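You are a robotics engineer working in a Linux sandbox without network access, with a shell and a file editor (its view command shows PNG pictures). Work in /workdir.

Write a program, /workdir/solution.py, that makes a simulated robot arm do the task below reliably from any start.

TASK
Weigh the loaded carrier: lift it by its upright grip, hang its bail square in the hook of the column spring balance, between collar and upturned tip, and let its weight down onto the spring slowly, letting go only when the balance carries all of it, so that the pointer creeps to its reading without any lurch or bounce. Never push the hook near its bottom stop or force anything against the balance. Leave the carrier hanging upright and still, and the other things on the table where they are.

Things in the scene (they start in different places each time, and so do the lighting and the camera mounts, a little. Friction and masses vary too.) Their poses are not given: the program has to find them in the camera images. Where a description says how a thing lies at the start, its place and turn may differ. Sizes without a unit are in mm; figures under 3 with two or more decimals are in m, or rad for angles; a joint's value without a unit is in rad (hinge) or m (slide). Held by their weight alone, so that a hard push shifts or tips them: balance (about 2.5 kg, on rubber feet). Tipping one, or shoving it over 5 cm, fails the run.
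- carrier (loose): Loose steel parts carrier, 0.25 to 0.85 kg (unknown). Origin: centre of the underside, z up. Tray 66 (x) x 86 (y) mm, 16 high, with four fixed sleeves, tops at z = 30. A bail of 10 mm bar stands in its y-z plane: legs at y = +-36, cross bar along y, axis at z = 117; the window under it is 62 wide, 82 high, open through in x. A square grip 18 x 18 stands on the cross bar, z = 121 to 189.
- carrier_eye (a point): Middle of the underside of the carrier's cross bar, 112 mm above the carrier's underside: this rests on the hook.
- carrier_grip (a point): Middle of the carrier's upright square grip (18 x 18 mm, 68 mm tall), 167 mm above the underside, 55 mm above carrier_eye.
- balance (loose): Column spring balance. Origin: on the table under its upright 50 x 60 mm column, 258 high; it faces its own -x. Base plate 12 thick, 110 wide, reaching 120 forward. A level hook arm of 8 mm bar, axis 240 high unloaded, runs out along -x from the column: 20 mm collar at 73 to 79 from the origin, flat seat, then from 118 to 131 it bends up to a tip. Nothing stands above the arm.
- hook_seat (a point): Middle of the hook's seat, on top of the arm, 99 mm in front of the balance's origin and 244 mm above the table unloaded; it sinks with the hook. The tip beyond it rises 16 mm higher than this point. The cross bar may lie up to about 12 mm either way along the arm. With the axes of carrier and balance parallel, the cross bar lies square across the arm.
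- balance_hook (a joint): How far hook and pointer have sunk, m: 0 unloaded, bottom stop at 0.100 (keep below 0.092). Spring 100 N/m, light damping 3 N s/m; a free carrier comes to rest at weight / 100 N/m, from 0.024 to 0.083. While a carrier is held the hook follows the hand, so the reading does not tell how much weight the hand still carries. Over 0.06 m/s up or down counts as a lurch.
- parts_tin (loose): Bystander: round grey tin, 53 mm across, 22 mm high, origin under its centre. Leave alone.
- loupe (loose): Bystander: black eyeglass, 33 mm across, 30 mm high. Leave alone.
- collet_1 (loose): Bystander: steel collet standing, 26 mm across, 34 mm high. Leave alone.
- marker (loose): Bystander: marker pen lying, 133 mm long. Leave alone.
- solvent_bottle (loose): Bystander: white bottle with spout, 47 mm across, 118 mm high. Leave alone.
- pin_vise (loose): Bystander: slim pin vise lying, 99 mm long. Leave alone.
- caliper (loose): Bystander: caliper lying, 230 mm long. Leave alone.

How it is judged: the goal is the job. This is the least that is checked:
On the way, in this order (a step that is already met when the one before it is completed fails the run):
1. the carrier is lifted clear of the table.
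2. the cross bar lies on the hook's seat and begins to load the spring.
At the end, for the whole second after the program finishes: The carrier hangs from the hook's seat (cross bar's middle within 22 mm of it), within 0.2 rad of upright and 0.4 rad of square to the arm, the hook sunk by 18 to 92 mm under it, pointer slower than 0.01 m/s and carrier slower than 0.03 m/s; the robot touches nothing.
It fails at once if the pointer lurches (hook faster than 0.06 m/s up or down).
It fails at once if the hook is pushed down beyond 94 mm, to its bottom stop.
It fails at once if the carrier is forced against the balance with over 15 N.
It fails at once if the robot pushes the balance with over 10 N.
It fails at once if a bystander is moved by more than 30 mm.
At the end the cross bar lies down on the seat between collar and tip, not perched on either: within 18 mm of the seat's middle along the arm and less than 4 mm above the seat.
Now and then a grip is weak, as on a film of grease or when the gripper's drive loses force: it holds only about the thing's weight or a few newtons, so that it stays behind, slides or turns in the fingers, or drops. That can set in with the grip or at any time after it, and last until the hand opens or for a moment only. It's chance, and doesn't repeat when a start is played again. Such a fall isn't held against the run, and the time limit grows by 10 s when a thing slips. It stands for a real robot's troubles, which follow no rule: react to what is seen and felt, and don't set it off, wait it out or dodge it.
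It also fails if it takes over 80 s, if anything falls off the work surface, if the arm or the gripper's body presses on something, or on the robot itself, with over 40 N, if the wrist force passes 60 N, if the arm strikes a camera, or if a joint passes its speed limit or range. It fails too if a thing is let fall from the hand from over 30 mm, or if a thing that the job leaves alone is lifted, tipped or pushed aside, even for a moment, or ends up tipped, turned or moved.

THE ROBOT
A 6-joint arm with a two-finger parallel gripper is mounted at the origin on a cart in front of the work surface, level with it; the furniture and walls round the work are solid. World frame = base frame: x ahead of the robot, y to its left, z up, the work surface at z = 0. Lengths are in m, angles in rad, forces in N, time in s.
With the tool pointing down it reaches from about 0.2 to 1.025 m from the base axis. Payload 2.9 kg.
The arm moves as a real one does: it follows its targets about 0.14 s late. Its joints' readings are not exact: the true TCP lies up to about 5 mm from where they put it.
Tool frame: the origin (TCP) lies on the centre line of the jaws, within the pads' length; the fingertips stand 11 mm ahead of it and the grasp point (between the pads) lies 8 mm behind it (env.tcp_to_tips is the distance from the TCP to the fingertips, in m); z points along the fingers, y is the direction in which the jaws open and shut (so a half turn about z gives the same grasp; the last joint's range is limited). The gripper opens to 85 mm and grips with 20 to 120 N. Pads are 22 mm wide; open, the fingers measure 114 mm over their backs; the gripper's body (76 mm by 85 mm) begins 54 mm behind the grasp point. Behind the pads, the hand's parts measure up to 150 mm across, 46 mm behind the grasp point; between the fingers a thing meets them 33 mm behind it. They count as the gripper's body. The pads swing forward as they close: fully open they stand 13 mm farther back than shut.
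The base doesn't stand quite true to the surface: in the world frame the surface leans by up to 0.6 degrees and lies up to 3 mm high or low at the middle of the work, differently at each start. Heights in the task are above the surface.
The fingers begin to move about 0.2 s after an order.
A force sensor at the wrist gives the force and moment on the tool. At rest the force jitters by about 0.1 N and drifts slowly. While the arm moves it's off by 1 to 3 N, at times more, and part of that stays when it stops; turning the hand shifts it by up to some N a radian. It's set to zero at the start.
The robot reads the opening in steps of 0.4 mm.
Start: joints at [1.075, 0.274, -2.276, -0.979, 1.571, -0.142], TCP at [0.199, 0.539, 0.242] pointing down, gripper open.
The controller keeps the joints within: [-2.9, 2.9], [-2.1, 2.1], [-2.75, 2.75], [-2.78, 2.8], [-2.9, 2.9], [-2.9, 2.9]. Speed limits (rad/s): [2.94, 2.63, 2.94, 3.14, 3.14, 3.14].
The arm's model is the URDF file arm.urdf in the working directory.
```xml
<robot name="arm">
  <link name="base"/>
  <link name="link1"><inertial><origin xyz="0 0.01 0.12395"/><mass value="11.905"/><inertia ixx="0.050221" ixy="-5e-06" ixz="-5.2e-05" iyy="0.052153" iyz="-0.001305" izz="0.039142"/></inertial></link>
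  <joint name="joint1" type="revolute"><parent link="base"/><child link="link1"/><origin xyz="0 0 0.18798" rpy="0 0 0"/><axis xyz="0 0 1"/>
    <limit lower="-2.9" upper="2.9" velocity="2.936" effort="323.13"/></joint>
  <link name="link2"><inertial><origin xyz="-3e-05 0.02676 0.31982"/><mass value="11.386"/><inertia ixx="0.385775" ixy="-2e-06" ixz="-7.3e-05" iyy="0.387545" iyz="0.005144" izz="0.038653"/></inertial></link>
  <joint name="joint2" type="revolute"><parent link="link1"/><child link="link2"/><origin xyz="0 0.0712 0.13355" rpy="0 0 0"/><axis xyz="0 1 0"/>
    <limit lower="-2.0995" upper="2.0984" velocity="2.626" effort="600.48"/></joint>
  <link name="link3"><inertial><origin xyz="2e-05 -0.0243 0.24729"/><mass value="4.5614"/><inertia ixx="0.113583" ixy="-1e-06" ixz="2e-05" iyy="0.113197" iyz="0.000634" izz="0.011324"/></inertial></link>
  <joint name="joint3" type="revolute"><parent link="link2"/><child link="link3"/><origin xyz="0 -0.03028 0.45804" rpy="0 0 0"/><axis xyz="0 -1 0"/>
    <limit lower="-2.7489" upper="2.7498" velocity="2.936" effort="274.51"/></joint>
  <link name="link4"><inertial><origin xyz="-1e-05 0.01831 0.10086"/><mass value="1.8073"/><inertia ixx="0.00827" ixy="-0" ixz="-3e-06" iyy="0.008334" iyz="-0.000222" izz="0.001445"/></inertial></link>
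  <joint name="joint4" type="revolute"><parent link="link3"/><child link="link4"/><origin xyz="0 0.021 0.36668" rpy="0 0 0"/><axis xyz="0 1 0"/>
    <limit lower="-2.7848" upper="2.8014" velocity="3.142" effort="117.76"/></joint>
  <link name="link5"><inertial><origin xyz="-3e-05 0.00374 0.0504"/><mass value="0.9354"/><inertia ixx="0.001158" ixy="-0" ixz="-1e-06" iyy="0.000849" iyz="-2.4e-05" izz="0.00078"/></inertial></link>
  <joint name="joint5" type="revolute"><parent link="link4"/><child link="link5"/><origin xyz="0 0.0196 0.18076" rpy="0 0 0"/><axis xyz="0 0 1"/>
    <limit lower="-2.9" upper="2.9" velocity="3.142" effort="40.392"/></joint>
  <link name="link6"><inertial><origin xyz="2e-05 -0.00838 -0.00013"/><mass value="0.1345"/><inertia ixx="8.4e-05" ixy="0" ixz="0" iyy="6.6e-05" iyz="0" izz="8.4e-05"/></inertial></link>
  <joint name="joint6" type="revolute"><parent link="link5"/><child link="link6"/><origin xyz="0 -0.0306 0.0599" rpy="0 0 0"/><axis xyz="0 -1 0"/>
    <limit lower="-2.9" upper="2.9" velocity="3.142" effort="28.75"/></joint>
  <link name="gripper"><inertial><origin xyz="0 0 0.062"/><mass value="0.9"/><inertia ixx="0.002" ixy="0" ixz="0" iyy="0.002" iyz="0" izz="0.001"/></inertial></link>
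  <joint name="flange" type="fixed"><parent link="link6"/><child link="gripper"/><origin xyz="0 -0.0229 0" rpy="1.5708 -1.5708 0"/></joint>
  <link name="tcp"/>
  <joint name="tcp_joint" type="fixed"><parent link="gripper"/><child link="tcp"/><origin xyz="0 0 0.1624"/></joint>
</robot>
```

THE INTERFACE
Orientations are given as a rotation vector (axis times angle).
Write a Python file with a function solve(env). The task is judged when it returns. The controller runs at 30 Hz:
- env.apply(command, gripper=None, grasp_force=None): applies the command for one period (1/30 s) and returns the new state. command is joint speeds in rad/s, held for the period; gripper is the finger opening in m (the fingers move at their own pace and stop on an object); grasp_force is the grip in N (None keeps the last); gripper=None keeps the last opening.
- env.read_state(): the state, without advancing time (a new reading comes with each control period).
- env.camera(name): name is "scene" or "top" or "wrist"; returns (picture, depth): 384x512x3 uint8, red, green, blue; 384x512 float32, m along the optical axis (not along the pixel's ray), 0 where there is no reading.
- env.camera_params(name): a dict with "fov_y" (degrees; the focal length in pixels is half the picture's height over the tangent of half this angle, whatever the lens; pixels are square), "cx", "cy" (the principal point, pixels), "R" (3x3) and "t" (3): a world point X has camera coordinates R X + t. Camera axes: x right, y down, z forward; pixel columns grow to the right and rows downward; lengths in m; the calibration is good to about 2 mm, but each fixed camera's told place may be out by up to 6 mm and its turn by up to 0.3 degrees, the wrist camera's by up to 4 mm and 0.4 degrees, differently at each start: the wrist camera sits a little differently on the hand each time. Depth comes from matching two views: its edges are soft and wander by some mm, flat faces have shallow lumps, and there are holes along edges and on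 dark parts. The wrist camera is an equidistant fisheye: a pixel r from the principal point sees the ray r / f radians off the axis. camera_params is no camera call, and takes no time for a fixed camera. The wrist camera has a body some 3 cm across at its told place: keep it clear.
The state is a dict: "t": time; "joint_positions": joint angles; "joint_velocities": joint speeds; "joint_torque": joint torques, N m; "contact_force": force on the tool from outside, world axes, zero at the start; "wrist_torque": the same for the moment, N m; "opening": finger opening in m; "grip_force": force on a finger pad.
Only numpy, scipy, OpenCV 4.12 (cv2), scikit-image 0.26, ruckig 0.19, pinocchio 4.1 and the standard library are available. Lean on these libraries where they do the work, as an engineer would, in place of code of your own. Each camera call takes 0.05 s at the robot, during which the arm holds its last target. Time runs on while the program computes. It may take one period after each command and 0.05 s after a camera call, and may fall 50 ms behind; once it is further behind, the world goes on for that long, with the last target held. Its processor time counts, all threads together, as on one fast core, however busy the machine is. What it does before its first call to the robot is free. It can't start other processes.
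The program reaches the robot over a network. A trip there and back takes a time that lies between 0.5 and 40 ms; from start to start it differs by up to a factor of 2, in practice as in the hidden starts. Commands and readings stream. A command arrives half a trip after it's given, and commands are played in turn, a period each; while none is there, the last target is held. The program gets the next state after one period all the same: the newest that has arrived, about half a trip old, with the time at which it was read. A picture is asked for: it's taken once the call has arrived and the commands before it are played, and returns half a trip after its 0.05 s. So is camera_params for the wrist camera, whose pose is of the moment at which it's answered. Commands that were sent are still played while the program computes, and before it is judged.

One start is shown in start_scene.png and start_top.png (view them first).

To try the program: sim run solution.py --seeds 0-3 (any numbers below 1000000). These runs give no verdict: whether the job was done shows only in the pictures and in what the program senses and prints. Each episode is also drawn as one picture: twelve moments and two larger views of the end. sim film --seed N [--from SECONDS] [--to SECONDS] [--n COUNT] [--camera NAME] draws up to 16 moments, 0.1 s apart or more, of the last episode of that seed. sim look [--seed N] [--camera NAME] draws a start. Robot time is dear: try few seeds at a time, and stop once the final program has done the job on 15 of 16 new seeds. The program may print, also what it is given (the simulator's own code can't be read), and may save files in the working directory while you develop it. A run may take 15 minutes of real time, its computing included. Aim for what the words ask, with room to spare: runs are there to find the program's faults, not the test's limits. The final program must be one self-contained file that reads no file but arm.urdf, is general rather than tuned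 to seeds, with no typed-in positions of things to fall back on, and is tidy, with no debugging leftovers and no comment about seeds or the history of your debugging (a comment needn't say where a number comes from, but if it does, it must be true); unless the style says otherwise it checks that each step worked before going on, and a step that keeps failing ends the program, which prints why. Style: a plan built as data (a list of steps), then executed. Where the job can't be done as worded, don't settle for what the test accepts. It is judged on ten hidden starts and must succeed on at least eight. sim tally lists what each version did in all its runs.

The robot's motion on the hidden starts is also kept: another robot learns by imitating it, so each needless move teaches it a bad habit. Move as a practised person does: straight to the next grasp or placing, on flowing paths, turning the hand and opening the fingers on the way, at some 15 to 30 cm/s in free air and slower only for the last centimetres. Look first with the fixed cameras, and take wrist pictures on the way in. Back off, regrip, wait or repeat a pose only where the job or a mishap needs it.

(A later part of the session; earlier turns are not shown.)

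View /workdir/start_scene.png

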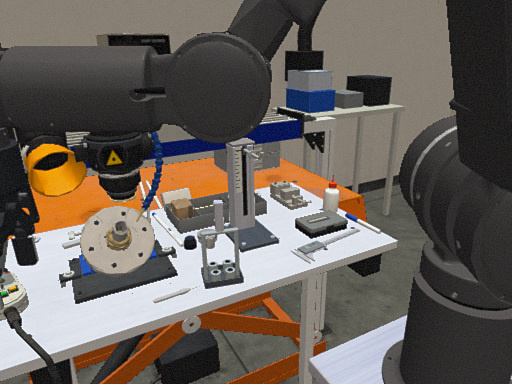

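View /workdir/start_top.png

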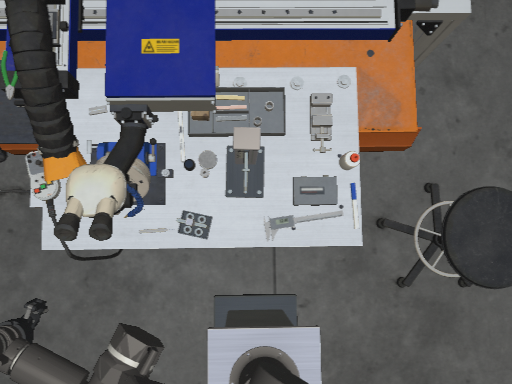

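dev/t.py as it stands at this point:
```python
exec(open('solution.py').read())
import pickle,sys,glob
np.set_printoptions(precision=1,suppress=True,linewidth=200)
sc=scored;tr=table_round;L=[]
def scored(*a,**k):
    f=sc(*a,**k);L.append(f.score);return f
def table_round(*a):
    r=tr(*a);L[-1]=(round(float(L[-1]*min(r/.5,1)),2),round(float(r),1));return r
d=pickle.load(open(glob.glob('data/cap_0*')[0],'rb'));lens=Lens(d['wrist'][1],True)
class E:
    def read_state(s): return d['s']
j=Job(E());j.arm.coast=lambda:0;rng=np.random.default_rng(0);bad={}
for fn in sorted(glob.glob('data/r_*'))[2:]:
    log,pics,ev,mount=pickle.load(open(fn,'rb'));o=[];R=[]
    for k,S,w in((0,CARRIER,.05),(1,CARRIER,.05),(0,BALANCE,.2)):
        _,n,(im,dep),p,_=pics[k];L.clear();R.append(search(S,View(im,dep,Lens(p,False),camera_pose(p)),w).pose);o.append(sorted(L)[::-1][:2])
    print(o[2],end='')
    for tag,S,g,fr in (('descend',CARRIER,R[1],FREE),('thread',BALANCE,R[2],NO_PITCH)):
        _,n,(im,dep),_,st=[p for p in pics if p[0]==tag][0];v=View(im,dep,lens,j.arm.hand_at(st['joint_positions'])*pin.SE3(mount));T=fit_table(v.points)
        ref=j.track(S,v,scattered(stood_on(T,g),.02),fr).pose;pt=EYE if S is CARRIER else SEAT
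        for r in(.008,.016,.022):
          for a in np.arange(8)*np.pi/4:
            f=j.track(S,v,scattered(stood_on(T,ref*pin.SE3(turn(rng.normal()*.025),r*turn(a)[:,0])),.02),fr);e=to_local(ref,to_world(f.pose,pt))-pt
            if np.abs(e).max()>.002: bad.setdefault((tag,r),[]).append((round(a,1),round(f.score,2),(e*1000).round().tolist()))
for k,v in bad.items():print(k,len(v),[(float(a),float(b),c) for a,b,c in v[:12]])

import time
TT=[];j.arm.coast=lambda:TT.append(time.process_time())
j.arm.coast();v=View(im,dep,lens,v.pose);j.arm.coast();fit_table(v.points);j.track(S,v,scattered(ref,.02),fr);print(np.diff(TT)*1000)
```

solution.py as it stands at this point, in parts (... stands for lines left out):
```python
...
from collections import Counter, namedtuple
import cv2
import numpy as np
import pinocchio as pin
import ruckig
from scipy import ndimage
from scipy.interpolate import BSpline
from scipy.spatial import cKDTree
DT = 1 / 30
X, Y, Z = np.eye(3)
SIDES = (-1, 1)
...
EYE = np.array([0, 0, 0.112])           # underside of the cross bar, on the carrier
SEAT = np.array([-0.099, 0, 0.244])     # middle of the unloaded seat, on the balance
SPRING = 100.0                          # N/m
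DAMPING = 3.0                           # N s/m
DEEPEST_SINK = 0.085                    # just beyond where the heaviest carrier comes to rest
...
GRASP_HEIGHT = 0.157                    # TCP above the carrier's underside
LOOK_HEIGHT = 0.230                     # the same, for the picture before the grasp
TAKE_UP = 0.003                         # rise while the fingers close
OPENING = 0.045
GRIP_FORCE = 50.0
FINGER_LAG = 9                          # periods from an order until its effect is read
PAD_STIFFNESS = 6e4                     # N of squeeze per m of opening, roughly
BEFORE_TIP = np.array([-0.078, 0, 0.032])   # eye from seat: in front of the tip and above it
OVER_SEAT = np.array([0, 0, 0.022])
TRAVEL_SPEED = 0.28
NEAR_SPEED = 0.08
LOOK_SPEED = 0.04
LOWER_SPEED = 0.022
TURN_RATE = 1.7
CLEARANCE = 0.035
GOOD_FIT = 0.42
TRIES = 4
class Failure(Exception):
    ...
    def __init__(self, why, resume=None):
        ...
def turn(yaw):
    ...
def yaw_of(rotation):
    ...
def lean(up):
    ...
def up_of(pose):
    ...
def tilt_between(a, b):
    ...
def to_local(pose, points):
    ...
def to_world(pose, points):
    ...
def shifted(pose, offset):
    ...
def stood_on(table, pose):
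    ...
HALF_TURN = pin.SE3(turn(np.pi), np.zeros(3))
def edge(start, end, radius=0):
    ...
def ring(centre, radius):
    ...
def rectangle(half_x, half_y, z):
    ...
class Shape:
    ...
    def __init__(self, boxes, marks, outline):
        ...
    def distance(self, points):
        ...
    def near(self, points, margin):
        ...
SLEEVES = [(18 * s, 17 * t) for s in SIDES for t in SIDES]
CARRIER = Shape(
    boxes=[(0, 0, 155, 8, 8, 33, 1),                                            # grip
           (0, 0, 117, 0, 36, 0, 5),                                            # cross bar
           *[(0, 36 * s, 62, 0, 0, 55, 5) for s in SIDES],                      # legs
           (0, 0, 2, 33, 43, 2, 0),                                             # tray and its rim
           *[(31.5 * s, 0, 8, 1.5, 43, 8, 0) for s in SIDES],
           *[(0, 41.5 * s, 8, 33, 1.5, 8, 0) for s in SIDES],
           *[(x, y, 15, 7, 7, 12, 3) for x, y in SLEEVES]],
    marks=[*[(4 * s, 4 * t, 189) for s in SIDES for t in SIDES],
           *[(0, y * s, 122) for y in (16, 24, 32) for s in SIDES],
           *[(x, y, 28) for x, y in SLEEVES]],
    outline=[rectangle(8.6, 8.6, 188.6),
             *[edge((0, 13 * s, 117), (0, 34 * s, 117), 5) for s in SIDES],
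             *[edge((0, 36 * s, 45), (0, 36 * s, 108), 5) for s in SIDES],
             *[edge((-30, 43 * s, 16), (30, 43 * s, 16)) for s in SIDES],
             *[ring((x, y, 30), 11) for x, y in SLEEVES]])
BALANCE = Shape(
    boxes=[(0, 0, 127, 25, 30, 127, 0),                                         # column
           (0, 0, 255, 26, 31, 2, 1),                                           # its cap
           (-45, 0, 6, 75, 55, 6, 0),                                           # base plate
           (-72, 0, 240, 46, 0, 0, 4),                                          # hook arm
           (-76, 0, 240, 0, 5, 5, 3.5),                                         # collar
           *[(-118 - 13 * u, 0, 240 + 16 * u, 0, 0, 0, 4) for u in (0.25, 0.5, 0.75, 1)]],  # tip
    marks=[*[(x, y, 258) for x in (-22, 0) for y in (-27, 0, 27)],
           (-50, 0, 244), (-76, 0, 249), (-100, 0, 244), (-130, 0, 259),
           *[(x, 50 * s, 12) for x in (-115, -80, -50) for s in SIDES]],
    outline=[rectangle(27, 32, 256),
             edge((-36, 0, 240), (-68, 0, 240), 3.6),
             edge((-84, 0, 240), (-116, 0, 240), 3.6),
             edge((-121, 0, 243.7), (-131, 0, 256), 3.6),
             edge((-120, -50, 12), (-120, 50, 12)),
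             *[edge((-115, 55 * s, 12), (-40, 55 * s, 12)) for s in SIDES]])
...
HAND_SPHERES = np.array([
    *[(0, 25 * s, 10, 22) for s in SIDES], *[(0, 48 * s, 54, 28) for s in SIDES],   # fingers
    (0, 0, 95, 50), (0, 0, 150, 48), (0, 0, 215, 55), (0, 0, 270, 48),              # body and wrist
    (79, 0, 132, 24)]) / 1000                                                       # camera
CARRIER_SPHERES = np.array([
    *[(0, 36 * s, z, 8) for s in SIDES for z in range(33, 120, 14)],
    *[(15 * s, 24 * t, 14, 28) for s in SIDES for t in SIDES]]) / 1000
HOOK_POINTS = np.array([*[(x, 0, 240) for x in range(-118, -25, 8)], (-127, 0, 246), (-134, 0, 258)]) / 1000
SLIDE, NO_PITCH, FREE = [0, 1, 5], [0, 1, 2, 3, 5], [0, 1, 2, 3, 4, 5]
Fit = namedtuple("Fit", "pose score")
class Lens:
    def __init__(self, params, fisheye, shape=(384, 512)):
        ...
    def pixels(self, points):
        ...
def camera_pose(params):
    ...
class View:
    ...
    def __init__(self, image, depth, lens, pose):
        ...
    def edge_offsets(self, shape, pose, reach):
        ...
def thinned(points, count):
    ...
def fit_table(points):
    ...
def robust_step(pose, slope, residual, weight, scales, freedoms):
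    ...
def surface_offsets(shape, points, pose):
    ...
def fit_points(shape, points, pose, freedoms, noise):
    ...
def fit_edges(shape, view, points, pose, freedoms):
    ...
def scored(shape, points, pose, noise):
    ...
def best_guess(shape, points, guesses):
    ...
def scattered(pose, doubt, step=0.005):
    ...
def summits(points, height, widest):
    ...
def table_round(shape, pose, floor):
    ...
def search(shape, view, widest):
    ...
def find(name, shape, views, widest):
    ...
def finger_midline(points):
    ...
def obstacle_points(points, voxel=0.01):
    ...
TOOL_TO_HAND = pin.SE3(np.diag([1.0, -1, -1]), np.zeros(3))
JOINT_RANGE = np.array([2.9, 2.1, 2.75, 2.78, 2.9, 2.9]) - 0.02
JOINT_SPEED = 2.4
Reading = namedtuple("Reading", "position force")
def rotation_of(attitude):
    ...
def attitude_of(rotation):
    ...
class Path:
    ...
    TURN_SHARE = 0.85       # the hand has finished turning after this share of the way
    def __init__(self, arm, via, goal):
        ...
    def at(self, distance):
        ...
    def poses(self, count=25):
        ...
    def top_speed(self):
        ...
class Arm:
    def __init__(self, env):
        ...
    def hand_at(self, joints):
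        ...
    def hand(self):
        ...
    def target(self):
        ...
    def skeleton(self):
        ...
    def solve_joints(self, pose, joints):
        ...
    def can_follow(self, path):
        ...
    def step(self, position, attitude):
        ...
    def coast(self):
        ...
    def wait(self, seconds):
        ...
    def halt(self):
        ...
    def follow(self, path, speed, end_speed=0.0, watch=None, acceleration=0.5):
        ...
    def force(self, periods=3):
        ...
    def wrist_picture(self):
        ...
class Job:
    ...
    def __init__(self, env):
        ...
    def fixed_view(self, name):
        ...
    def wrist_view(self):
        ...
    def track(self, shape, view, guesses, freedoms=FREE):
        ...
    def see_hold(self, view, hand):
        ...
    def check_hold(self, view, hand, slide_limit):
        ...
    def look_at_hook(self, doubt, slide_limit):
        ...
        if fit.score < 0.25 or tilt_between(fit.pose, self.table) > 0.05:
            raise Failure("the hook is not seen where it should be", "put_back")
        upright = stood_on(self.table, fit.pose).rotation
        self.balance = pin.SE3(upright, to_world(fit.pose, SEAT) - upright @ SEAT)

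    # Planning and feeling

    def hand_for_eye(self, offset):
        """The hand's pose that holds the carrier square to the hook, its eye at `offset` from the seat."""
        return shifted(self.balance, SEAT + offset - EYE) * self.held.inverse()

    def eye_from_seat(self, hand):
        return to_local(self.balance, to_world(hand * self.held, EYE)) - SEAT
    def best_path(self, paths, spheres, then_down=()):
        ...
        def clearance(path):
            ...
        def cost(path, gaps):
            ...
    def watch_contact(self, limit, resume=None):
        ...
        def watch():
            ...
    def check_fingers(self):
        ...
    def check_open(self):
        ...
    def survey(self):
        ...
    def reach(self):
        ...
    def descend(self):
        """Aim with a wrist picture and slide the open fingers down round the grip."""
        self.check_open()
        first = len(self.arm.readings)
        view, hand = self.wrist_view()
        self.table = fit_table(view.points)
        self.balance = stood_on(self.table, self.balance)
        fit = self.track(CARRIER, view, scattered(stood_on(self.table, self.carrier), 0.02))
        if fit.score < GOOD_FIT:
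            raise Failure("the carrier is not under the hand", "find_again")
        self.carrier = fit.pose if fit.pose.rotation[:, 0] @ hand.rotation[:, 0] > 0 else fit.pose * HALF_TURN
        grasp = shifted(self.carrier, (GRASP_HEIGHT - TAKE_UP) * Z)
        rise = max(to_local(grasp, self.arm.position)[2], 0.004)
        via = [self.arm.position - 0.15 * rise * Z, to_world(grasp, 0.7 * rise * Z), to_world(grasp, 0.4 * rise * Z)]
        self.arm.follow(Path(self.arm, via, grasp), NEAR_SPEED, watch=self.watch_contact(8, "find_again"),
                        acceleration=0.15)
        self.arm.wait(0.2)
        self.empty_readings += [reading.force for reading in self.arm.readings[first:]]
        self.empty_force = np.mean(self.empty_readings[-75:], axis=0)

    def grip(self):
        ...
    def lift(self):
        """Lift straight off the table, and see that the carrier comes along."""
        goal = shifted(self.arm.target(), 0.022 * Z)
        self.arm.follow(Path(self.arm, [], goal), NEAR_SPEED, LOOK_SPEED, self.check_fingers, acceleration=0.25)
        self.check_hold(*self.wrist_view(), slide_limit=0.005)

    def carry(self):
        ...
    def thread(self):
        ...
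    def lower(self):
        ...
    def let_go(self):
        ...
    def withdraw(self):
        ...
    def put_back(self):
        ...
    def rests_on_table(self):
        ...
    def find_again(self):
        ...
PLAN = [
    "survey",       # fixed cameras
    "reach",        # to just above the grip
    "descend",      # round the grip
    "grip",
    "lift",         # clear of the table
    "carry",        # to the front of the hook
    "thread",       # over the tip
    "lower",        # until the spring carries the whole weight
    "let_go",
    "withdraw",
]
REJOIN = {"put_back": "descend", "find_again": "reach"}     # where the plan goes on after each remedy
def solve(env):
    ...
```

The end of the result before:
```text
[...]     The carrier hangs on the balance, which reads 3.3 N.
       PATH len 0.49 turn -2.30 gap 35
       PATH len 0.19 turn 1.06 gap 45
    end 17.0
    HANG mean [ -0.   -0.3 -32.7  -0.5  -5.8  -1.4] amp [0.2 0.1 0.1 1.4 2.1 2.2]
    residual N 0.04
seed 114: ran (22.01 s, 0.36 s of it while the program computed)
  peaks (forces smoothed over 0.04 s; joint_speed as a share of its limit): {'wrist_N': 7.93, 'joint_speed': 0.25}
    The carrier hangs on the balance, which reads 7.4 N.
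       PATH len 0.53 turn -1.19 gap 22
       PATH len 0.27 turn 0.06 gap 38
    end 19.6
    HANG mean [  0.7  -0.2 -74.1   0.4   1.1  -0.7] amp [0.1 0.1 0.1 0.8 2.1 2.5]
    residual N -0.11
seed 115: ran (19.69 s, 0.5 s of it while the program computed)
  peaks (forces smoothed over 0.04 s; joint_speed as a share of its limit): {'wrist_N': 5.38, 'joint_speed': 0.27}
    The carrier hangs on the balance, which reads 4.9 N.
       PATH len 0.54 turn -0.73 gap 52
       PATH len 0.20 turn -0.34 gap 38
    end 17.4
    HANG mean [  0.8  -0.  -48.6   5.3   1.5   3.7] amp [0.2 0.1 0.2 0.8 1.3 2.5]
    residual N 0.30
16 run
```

```bash
cd /workdir; grep -A12 "^seed 101: " out.txt; grep -A1 " descend$" out.txt | grep CAR | sed 's/.*| //' ; cat > dev/t.py <<'E'
exec(open('solution.py').read())
import pickle,glob
np.set_printoptions(precision=3,suppress=True,linewidth=200)
d=pickle.load(open(glob.glob('data/cap_0*')[0],'rb'));lens=Lens(d['wrist'][1],True)
class E:
    def read_state(s): return d['s']
a=Arm(E());C=[];runs=[]
for fn in sorted(glob.glob('data/r_*')+glob.glob('old/r_*')):
    log,pics,ev,mount=pickle.load(open(fn,'rb'))
    if fn[0]=='d':runs.append((fn,log))
    for tag,n,(im,dep),p,st in pics[:7]:
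        if n=='wrist' and tag in('descend','lift','thread'):
            P=obstacle_points(View(im,dep,lens,a.hand_at(st['joint_positions'])*pin.SE3(mount)).points,.01);h=a.hand_at(st['joint_positions'])
            C.append(P[(P[:,1]>.26)&(P[:,0]>.36)&(np.linalg.norm(P[:,:2]-h.translation[:2],axis=1)>.1)&(P[:,2]>.15)])
        elif n!='wrist':
            P=obstacle_points(View(im,dep,Lens(p,False),camera_pose(p)).points);C.append(P[(P[:,1]>.26)&(P[:,0]>.36)&(P[:,2]>.15)])
T=cKDTree(np.vstack(C))
for fn,log in runs:
    Q=np.array([l[1]['joint_positions'] for l in log]);G=np.array([T.query(to_world(a.hand_at(q),HAND_SPHERES[:,:3]))[0]-HAND_SPHERES[:,3] for q in Q]);i,k=np.unravel_index(G.argmin(),G.shape)
    L=[l[1] for l in log if l[0]=='lower'];vz=0
    if L:
        V=np.array([(pin.computeFrameJacobian(a.model,a.data,s['joint_positions'],a.tcp,pin.LOCAL_WORLD_ALIGNED)@s['joint_velocities'])[2] for s in L]);vz=np.abs(V[25:]).max()
    print(fn,'q3min %.3f'%Q[:,2].min(),'microscope gap %.0f'%(G.min()*1000),log[i][0],k,'vz in contact %.3f'%vz)
E
python3 dev/t.py
```

```text
seed 101: ran (5.48 s, 0.23 s of it while the program computed)
  peaks (forces smoothed over 0.04 s; joint_speed as a share of its limit): {'wrist_N': 0.71, 'joint_speed': 0.23}
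  printed:
    Stopped at step 'descend': the arm cannot follow the path.
    0.00 survey
    0.47 reach
       PATH len 0.49 turn -1.22 gap 40
    2.83 descend
          CAR 0.99 d [6.6 9.8 0.7] lean [ 0.1 -3.5] yaw -0.020 | [419.4 108.  112.7] lean [-0.1  3.5] yaw 3.117
    end 4.2
    saved 2322
seed 102: ran (19.77 s, 0.47 s of it while the program computed)
  peaks (forces smoothed over 0.04 s; joint_speed as a share of its limit): {'wrist_N': 4.4, 'joint_speed': 0.28}
[421.8  82.5 112.8] lean [-0.   1.4] yaw 0.127
[419.4 108.  112.7] lean [-0.1  3.5] yaw 3.117
[441.5 168.9 112.7] lean [-1.5  3.1] yaw -3.090
[462.4 173.8 112.5] lean [-4.4 -1.8] yaw -1.807
[447.3 125.6 112.6] lean [-1.8  0.5] yaw 2.515
[457.9 164.9 112.5] lean [-1.2  5.1] yaw -0.112
[496.1 143.9 113. ] lean [0.7 1.4] yaw 2.769
[462.5 101.2 113.1] lean [-2.9 -0.5] yaw -0.347
[488.9 168.2 112.5] lean [-1.   6.9] yaw 0.374
[458.7 125.6 112.8] lean [-6.6 -0.7] yaw -1.096
[426.5 131.6 113.1] lean [-3.4  1.4] yaw 0.290
[488.5 176.8 112.6] lean [-0.7  3.6] yaw 2.185
[471.4 165.9 112.7] lean [-0.5  5.1] yaw -0.112
[470.2 149.  113.1] lean [-4.2  2.4] yaw -1.077
[471.3 177.9 113. ] lean [0.5 0.3] yaw -3.128
[474.9 120.9 113.1] lean [-2.2 -1.6] yaw 0.478
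data/r_2322.pkl q3min -2.727 microscope gap 22 reach 8 vz in contact 0.000
data/r_2324.pkl q3min -2.727 microscope gap 24 reach 8 vz in contact 0.025
data/r_2325.pkl q3min -2.620 microscope gap 32 reach 6 vz in contact 0.025
data/r_2326.pkl q3min -2.618 microscope gap 17 reach 8 vz in contact 0.024
data/r_2355.pkl q3min -2.631 microscope gap 31 reach 8 vz in contact 0.025
data/r_2372.pkl q3min -2.601 microscope gap 23 reach 8 vz in contact 0.025
data/r_2380.pkl q3min -2.611 microscope gap 25 reach 8 vz in contact 0.025
data/r_2388.pkl q3min -2.631 microscope gap 32 reach 8 vz in contact 0.025
data/r_2396.pkl q3min -2.674 microscope gap 39 reach 8 vz in contact 0.024
data/r_2405.pkl q3min -2.607 microscope gap 29 reach 6 vz in contact 0.024
data/r_2408.pkl q3min -2.701 microscope gap 31 reach 8 vz in contact 0.024
data/r_2421.pkl q3min -2.660 microscope gap 37 reach 3 vz in contact 0.025
data/r_2429.pkl q3min -2.607 microscope gap 23 reach 8 vz in contact 0.025
data/r_2437.pkl q3min -2.571 microscope gap 16 reach 6 vz in contact 0.025
data/r_2440.pkl q3min -2.696 microscope gap 20 descend 3 vz in contact 0.025
data/r_2453.pkl q3min -2.639 microscope gap 30 reach 8 vz in contact 0.025
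```

```bash
cd /workdir; python3 - <<'E'
exec(open('dev/ed.py').read())
edit(
"        grasp = shifted(self.carrier, (GRASP_HEIGHT - TAKE_UP) * Z)\n","        grasp = self.grasp_pose()\n",
'''    def hand_for_eye(''','''    def grasp_pose(self):
        """The hand square on the grip, or leaning as little as the elbow needs when the carrier is near the base.

        A lean about the jaws' axis is preferred, as it leaves the pads flat on the grip.
        """
        square = shifted(self.carrier, (GRASP_HEIGHT - TAKE_UP) * Z)
        for size in np.arange(0, 0.13, 0.015):
            for tilt in (Y, -Y, 0.35 * X, -0.35 * X):
                pose = square * pin.SE3(pin.exp3(size * tilt), np.zeros(3))
                if self.arm.solve_joints(shifted(pose, -0.002 * Z), self.arm.joints) is not None:
                    return pose
        raise Failure("the grip is out of reach")

    def hand_for_eye(''',
"        goal = shifted(self.arm.target(), 0.022 * Z)\n","        goal = pin.SE3(rotation_of(self.arm.attitude), self.arm.position + 0.022 * up_of(self.table))\n")
E
sim run dev/wrap.py --seeds 101 | cut -c1-150
cat > dev/patch.py <<'E'
_g=Job.grasp_pose
def _gp(j):
    q=j.arm.solve_joints(shifted(j.carrier,.152*Z),j.arm.joints);old=JOINT_RANGE[2];JOINT_RANGE[2]=-q[2]-(.06 if abs(yaw_of(j.carrier.rotation))<.6 else .028)
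    p=_g(j);JOINT_RANGE[2]=old;print('lean',pin.log3(j.carrier.rotation.T@p.rotation)*1000);return p
Job.grasp_pose=_gp
E
sim run dev/wrap.py --seeds 103,110 | cut -c1-150; rm dev/patch.py
```

```text
seed 101: ran (20.92 s, 0.35 s of it while the program computed)
  peaks (forces smoothed over 0.04 s; joint_speed as a share of its limit): {'wrist_N': 6.57, 'joint_speed': 0.32}
  printed:
    The carrier hangs on the balance, which reads 6.0 N.
    0.00 survey
    0.39 reach
       PATH len 0.49 turn -1.22 gap 40
    2.76 descend
          CAR 0.99 d [6.6 9.9 0.6] lean [ 0.1 -3.6] yaw -0.019 | [419.3 108.  112.6] lean [-0.   3.6] yaw 3.118
    4.52 grip
    5.05 lift
          CAR 1.00 d [ 1.  -0.3  1.1] lean [-0.1  1.1] yaw -0.001 | [421.6 107.6 130.7] lean [0.2 0.5] yaw -0.026
    5.85 carry
       PATH len 0.17 turn -0.02 gap 40
    7.12 thread
          CAR 1.00 d [-0.1  0.   0.3] lean [-0.1 -8.1] yaw -0.000 | [433.2  25.  279.1] lean [ -0.7 -18. ] yaw -0.052
          BAL 0.62 d [-5.6 -0.5  1. ] lean [ 0.6 -0. ] yaw 0.002 | [511.9  17.  245. ] lean [ 0.6 -0.1] yaw -0.044
    8.52 lower
          CAR 0.76 d [-0.  -0.  -0.5] lean [-0.1  4.9] yaw 0.002 | [512.2  16.6 271.3] lean [0.1 3.6] yaw -0.040
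          BAL 0.81 d [ 0.3 -0.9  1.4] lean [0.8 0.2] yaw 0.007 | [512.1  16.  245.4] lean [0.8 0.2] yaw -0.036
    12.78 let_go
    17.25 withdraw
          CAR 0.72 d [-0.1  0.3 39.9] lean [2.9 7.1] yaw 0.005 | [512.5  16.2 185.7] lean [2.8 5.8] yaw -0.031
    end 18.6
    HANG mean [  0.5   0.1 -59.7   2.6   5.9   5. ] amp [0.1 0.  0.1 0.5 0.5 1.5]
    residual N 0.15
    saved 2613
seed 101 drawn, picture: /workdir/pics/film_53_101.png
1 run
seed 103: ran (22.27 s, 0.29 s of it while the program computed)
  peaks (forces smoothed over 0.04 s; joint_speed as a share of its limit): {'wrist_N': 7.69, 'joint_speed': 0.6}
  printed:
    lean [  0. -75.  -0.]
    The carrier hangs on the balance, which reads 7.1 N.
    0.00 survey
    0.38 reach
       PATH len 0.48 turn -3.03 gap 44
    3.88 descend
          CAR 1.00 d [-5.3  2.6  0.6] lean [ 1.9 -2.8] yaw 0.006 | [462.4 173.7 112.6] lean [-3.2 -1.2] yaw -1.806
    5.65 grip
    6.18 lift
          CAR 1.00 d [ 0.9 -1.4 -0. ] lean [-1.7  6.1] yaw 0.005 | [462.1 172.8 130.6] lean [ 4.3 -5.9] yaw -1.802
    6.98 carry
       PATH len 0.21 turn 1.82 gap 47
    9.08 thread
          CAR 1.00 d [ 0.1 -0.   0.1] lean [-0.9  1.9] yaw -0.004 | [456.9  35.3 277.6] lean [-0.7 -5.5] yaw 0.015
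          BAL 0.81 d [ -6.5 -13.7   0.8] lean [0.7 0. ] yaw -0.007 | [534.4  21.1 244.8] lean [0.7 0. ] yaw 0.014
    10.52 lower
          CAR 0.75 d [-0.1  0.  -0.1] lean [ 0.  -0.9] yaw 0.003 | [534.7  21.3 271.6] lean [ 2.5 -2.6] yaw 0.018
          BAL 0.81 d [0.4 0.  0.6] lean [1.2 0. ] yaw -0.006 | [534.8  21.1 244.6] lean [1.2 0. ] yaw 0.008
    15.38 let_go
    18.62 withdraw
          CAR 0.70 d [-0.2 -0.6 41.2] lean [-7.3  7.6] yaw -0.014 | [535.1  20.9 173.7] lean [-6.8  6.2] yaw -0.006
    end 20.0
    HANG mean [  0.2  -0.4 -70.8  -6.9   7.6 -19.3] amp [0.1 0.1 0.1 0.8 0.6 2. ]
    residual N 0.04
    saved 2635
seed 110: ran (21.51 s, 0.33 s of it while the program computed)
  peaks (forces smoothed over 0.04 s; joint_speed as a share of its limit): {'wrist_N': 8.03, 'joint_speed': 0.26}
  printed:
    lean [ 0. 90. -0.]
    The carrier hangs on the balance, which reads 7.4 N.
    0.00 survey
    0.39 reach
       PATH len 0.49 turn -0.90 gap 50
    2.76 descend
          CAR 1.00 d [-4.3  1.1  0.9] lean [-2.6  1.7] yaw -0.028 | [426.4 131.5 112.9] lean [-3.   0.8] yaw 0.290
    4.50 grip
    5.03 lift
          CAR 1.00 d [0.1 0.3 1.6] lean [-0.4  0.8] yaw -0.000 | [428.2 132.1 132.2] lean [-3.  -4.2] yaw 0.290
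    5.83 carry
       PATH len 0.20 turn -0.29 gap 49
    7.20 thread
          CAR 1.00 d [ 0.1 -0.   0.2] lean [-0.5  0.2] yaw 0.001 | [454.2  10.8 280. ] lean [-5.7 -9.9] yaw -0.002
          BAL 0.62 d [ 7.7 -0.1  1.1] lean [-3. -0.] yaw 0.007 | [545.2   6.9 245.1] lean [-3. -0.] yaw 0.006
    8.78 lower
          CAR 0.76 d [-0.5  0.   0.4] lean [-0.4 -7. ] yaw 0.003 | [544.9   6.6 272.4] lean [-0.4 -9.1] yaw 0.010
          BAL 0.81 d [ 0.3 -0.8  1.8] lean [-0.4  0.1] yaw 0.002 | [545.5   6.1 245.8] lean [-0.4  0.1] yaw 0.008
    13.68 let_go
    17.81 withdraw
          CAR 0.79 d [ 0.2 -0.1 38.6] lean [ 9.2 -4.9] yaw -0.006 | [546.2   5.6 171.6] lean [ 8.8 -6. ] yaw 0.002
    end 19.2
    HANG mean [  1.   -0.6 -74.6   8.4   1.7  -5.4] amp [0.1 0.  0.1 0.5 0.7 1.7]
    residual N 0.26
    saved 2636
seed 103 drawn, picture: /workdir/pics/film_55_103.png
seed 110 drawn, picture: /workdir/pics/film_55_110.png
2 run
```

```bash
cd /workdir; awk 'length>120{print FILENAME": "FNR}' solution.py; python3 - <<'E'
import re,ast
s=open('solution.py').read();t=ast.parse(s)
names={n.name for n in ast.walk(t) if isinstance(n,(ast.FunctionDef,ast.ClassDef))}|set(re.findall(r'^([A-Z_]+) =',s,re.M))
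print([n for n in names if len(re.findall(r'\b'+n+r'\b',s))<2], s.count('\n'))
E
sim run solution.py --seeds 200-215 | grep -v "printed\|drawn"
```

```text
[] 913
seed 200: ran (20.13 s, 0.16 s of it while the program computed)
  peaks (forces smoothed over 0.04 s; joint_speed as a share of its limit): {'wrist_N': 8.21, 'joint_speed': 0.3}
    The carrier hangs on the balance, which reads 7.7 N.
seed 201: ran (18.78 s, 0.17 s of it while the program computed)
  peaks (forces smoothed over 0.04 s; joint_speed as a share of its limit): {'wrist_N': 3.44, 'joint_speed': 0.27}
    The carrier hangs on the balance, which reads 2.8 N.
seed 202: ran (20.17 s, 0.12 s of it while the program computed)
  peaks (forces smoothed over 0.04 s; joint_speed as a share of its limit): {'wrist_N': 6.32, 'joint_speed': 0.31}
    The carrier hangs on the balance, which reads 5.6 N.
seed 203: ran (18.24 s, 0.09 s of it while the program computed)
  peaks (forces smoothed over 0.04 s; joint_speed as a share of its limit): {'wrist_N': 4.16, 'joint_speed': 0.3}
    The carrier hangs on the balance, which reads 3.6 N.
seed 204: ran (18.55 s, 0.12 s of it while the program computed)
  peaks (forces smoothed over 0.04 s; joint_speed as a share of its limit): {'wrist_N': 6.48, 'joint_speed': 0.3}
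    The carrier hangs on the balance, which reads 5.8 N.
seed 205: ran (18.77 s, 0.17 s of it while the program computed)
  peaks (forces smoothed over 0.04 s; joint_speed as a share of its limit): {'wrist_N': 5.08, 'joint_speed': 0.45}
    The carrier hangs on the balance, which reads 4.3 N.
seed 206: ran (21.32 s, 0.24 s of it while the program computed)
  peaks (forces smoothed over 0.04 s; joint_speed as a share of its limit): {'wrist_N': 8.43, 'joint_speed': 0.31}
    The carrier hangs on the balance, which reads 7.8 N.
seed 207: ran (20.67 s, 0.17 s of it while the program computed)
  peaks (forces smoothed over 0.04 s; joint_speed as a share of its limit): {'wrist_N': 7.64, 'joint_speed': 0.32}
    The carrier hangs on the balance, which reads 6.9 N.
seed 208: ran (21.09 s, 0.05 s of it while the program computed)
  peaks (forces smoothed over 0.04 s; joint_speed as a share of its limit): {'wrist_N': 8.6, 'joint_speed': 0.47}
    The carrier hangs on the balance, which reads 8.0 N.
seed 209: ran (22.59 s, 0.13 s of it while the program computed)
  peaks (forces smoothed over 0.04 s; joint_speed as a share of its limit): {'wrist_N': 8.75, 'joint_speed': 0.61}
    The carrier hangs on the balance, which reads 8.2 N.
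seed 210: ran (19.08 s, 0.1 s of it while the program computed)
  peaks (forces smoothed over 0.04 s; joint_speed as a share of its limit): {'wrist_N': 4.18, 'joint_speed': 0.43}
    The carrier hangs on the balance, which reads 3.7 N.
seed 211: ran (18.39 s, 0.3 s of it while the program computed)
  peaks (forces smoothed over 0.04 s; joint_speed as a share of its limit): {'wrist_N': 4.29, 'joint_speed': 0.24}
    The carrier hangs on the balance, which reads 3.8 N.
seed 212: ran (19.51 s, 0.12 s of it while the program computed)
  peaks (forces smoothed over 0.04 s; joint_speed as a share of its limit): {'wrist_N': 7.66, 'joint_speed': 0.4}
    The carrier hangs on the balance, which reads 7.0 N.
seed 213: ran (18.07 s, 0.12 s of it while the program computed)
  peaks (forces smoothed over 0.04 s; joint_speed as a share of its limit): {'wrist_N': 3.78, 'joint_speed': 0.29}
    The carrier hangs on the balance, which reads 2.9 N.
seed 214: ran (22.68 s, 0.12 s of it while the program computed)
  peaks (forces smoothed over 0.04 s; joint_speed as a share of its limit): {'wrist_N': 8.41, 'joint_speed': 0.62}
    The carrier hangs on the balance, which reads 7.3 N.
seed 215: ran (17.81 s, 0.18 s of it while the program computed)
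  peaks (forces smoothed over 0.04 s; joint_speed as a share of its limit): {'wrist_N': 3.18, 'joint_speed': 0.23}
    The carrier hangs on the balance, which reads 2.8 N.
16 run
```

```bash
cd /workdir; python3 - <<'E'
import cv2,glob,numpy as np
I=[cv2.imread(sorted(glob.glob(f'pics/film_*_{s}.png'))[-1]) for s in range(200,216)]
T=[np.hstack([cv2.resize(i[470:640,1000:1150],(240,272)),cv2.resize(i[740:990,200:420],(240,272))]) for i in I]
cv2.imwrite('pics/a.png',np.vstack([np.hstack(T[k:k+4]) for k in range(0,16,4)]))
E
sim tally | tail -30; wc -l solution.py
```

View /workdir/pics/a.png

```text
version 1, dev/cap.py: 6 runs, on seeds 0-5; peak wrist force 0 N, highest fall 0 mm, largest shift of a thing to be left alone 0 mm
version 2, dev/e1.py: 2 runs, on seeds 0-1; peak wrist force 16 N, highest fall 0 mm, largest shift of a thing to be left alone 0 mm
version 3, dev/e2.py: 2 runs, on seeds 2; peak wrist force 126 N, highest fall 0 mm, largest shift of a thing to be left alone 0 mm
version 4, dev/wrap.py: 21 runs, on seeds 3-14,20-23; peak wrist force 60 N, highest fall 700 mm, largest shift of a thing to be left alone 28 mm
version 5, dev/wrap.py: 4 runs, on seeds 24-27; peak wrist force 65 N, highest fall 2 mm, largest shift of a thing to be left alone 0 mm
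version 6, dev/wrap.py: 1 runs, on seeds 24; peak wrist force 7 N, highest fall 0 mm, largest shift of a thing to be left alone 0 mm
version 7, dev/wrap.py: 19 runs, on seeds 100-115; peak wrist force 8 N, highest fall 0 mm, largest shift of a thing to be left alone 0 mm
version 8, solution.py as it stands: 16 runs, on seeds 200-215; peak wrist force 9 N, highest fall 0 mm, largest shift of a thing to be left alone 0 mm
913 solution.py
```

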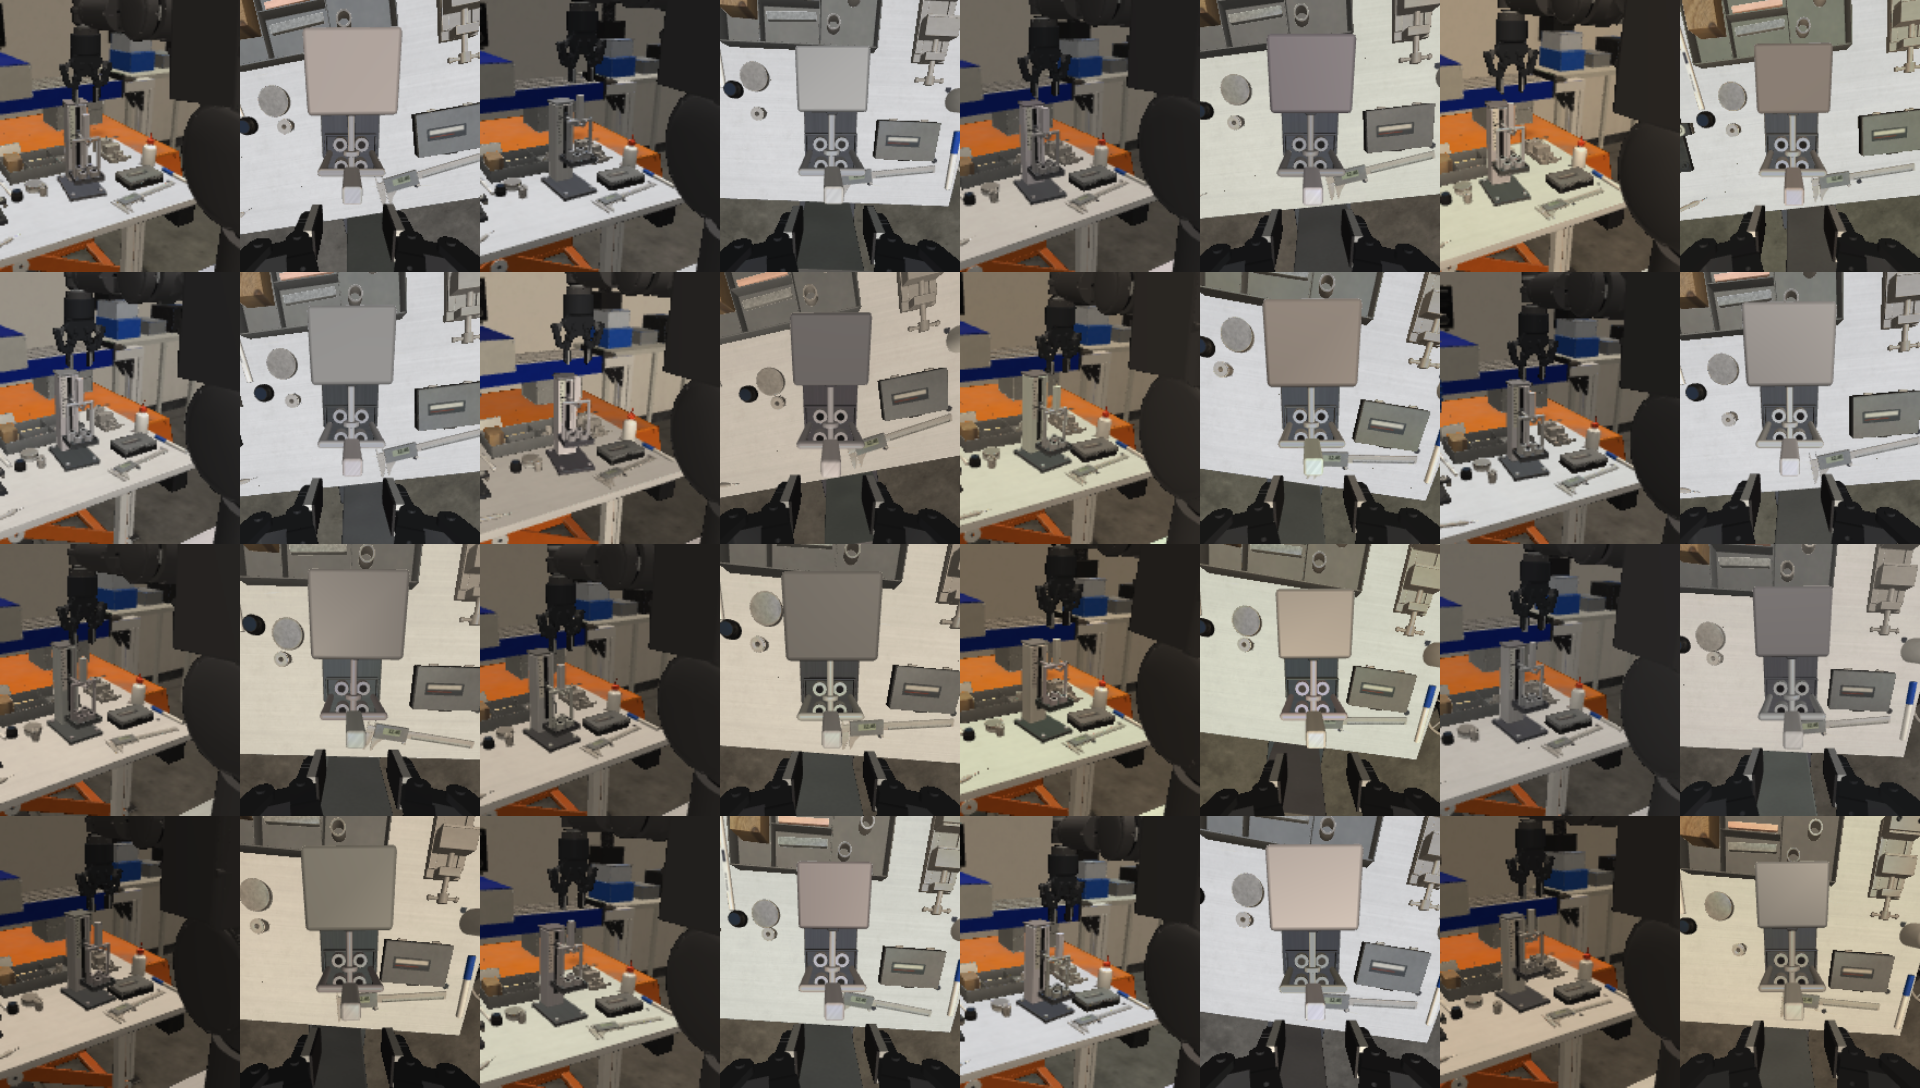

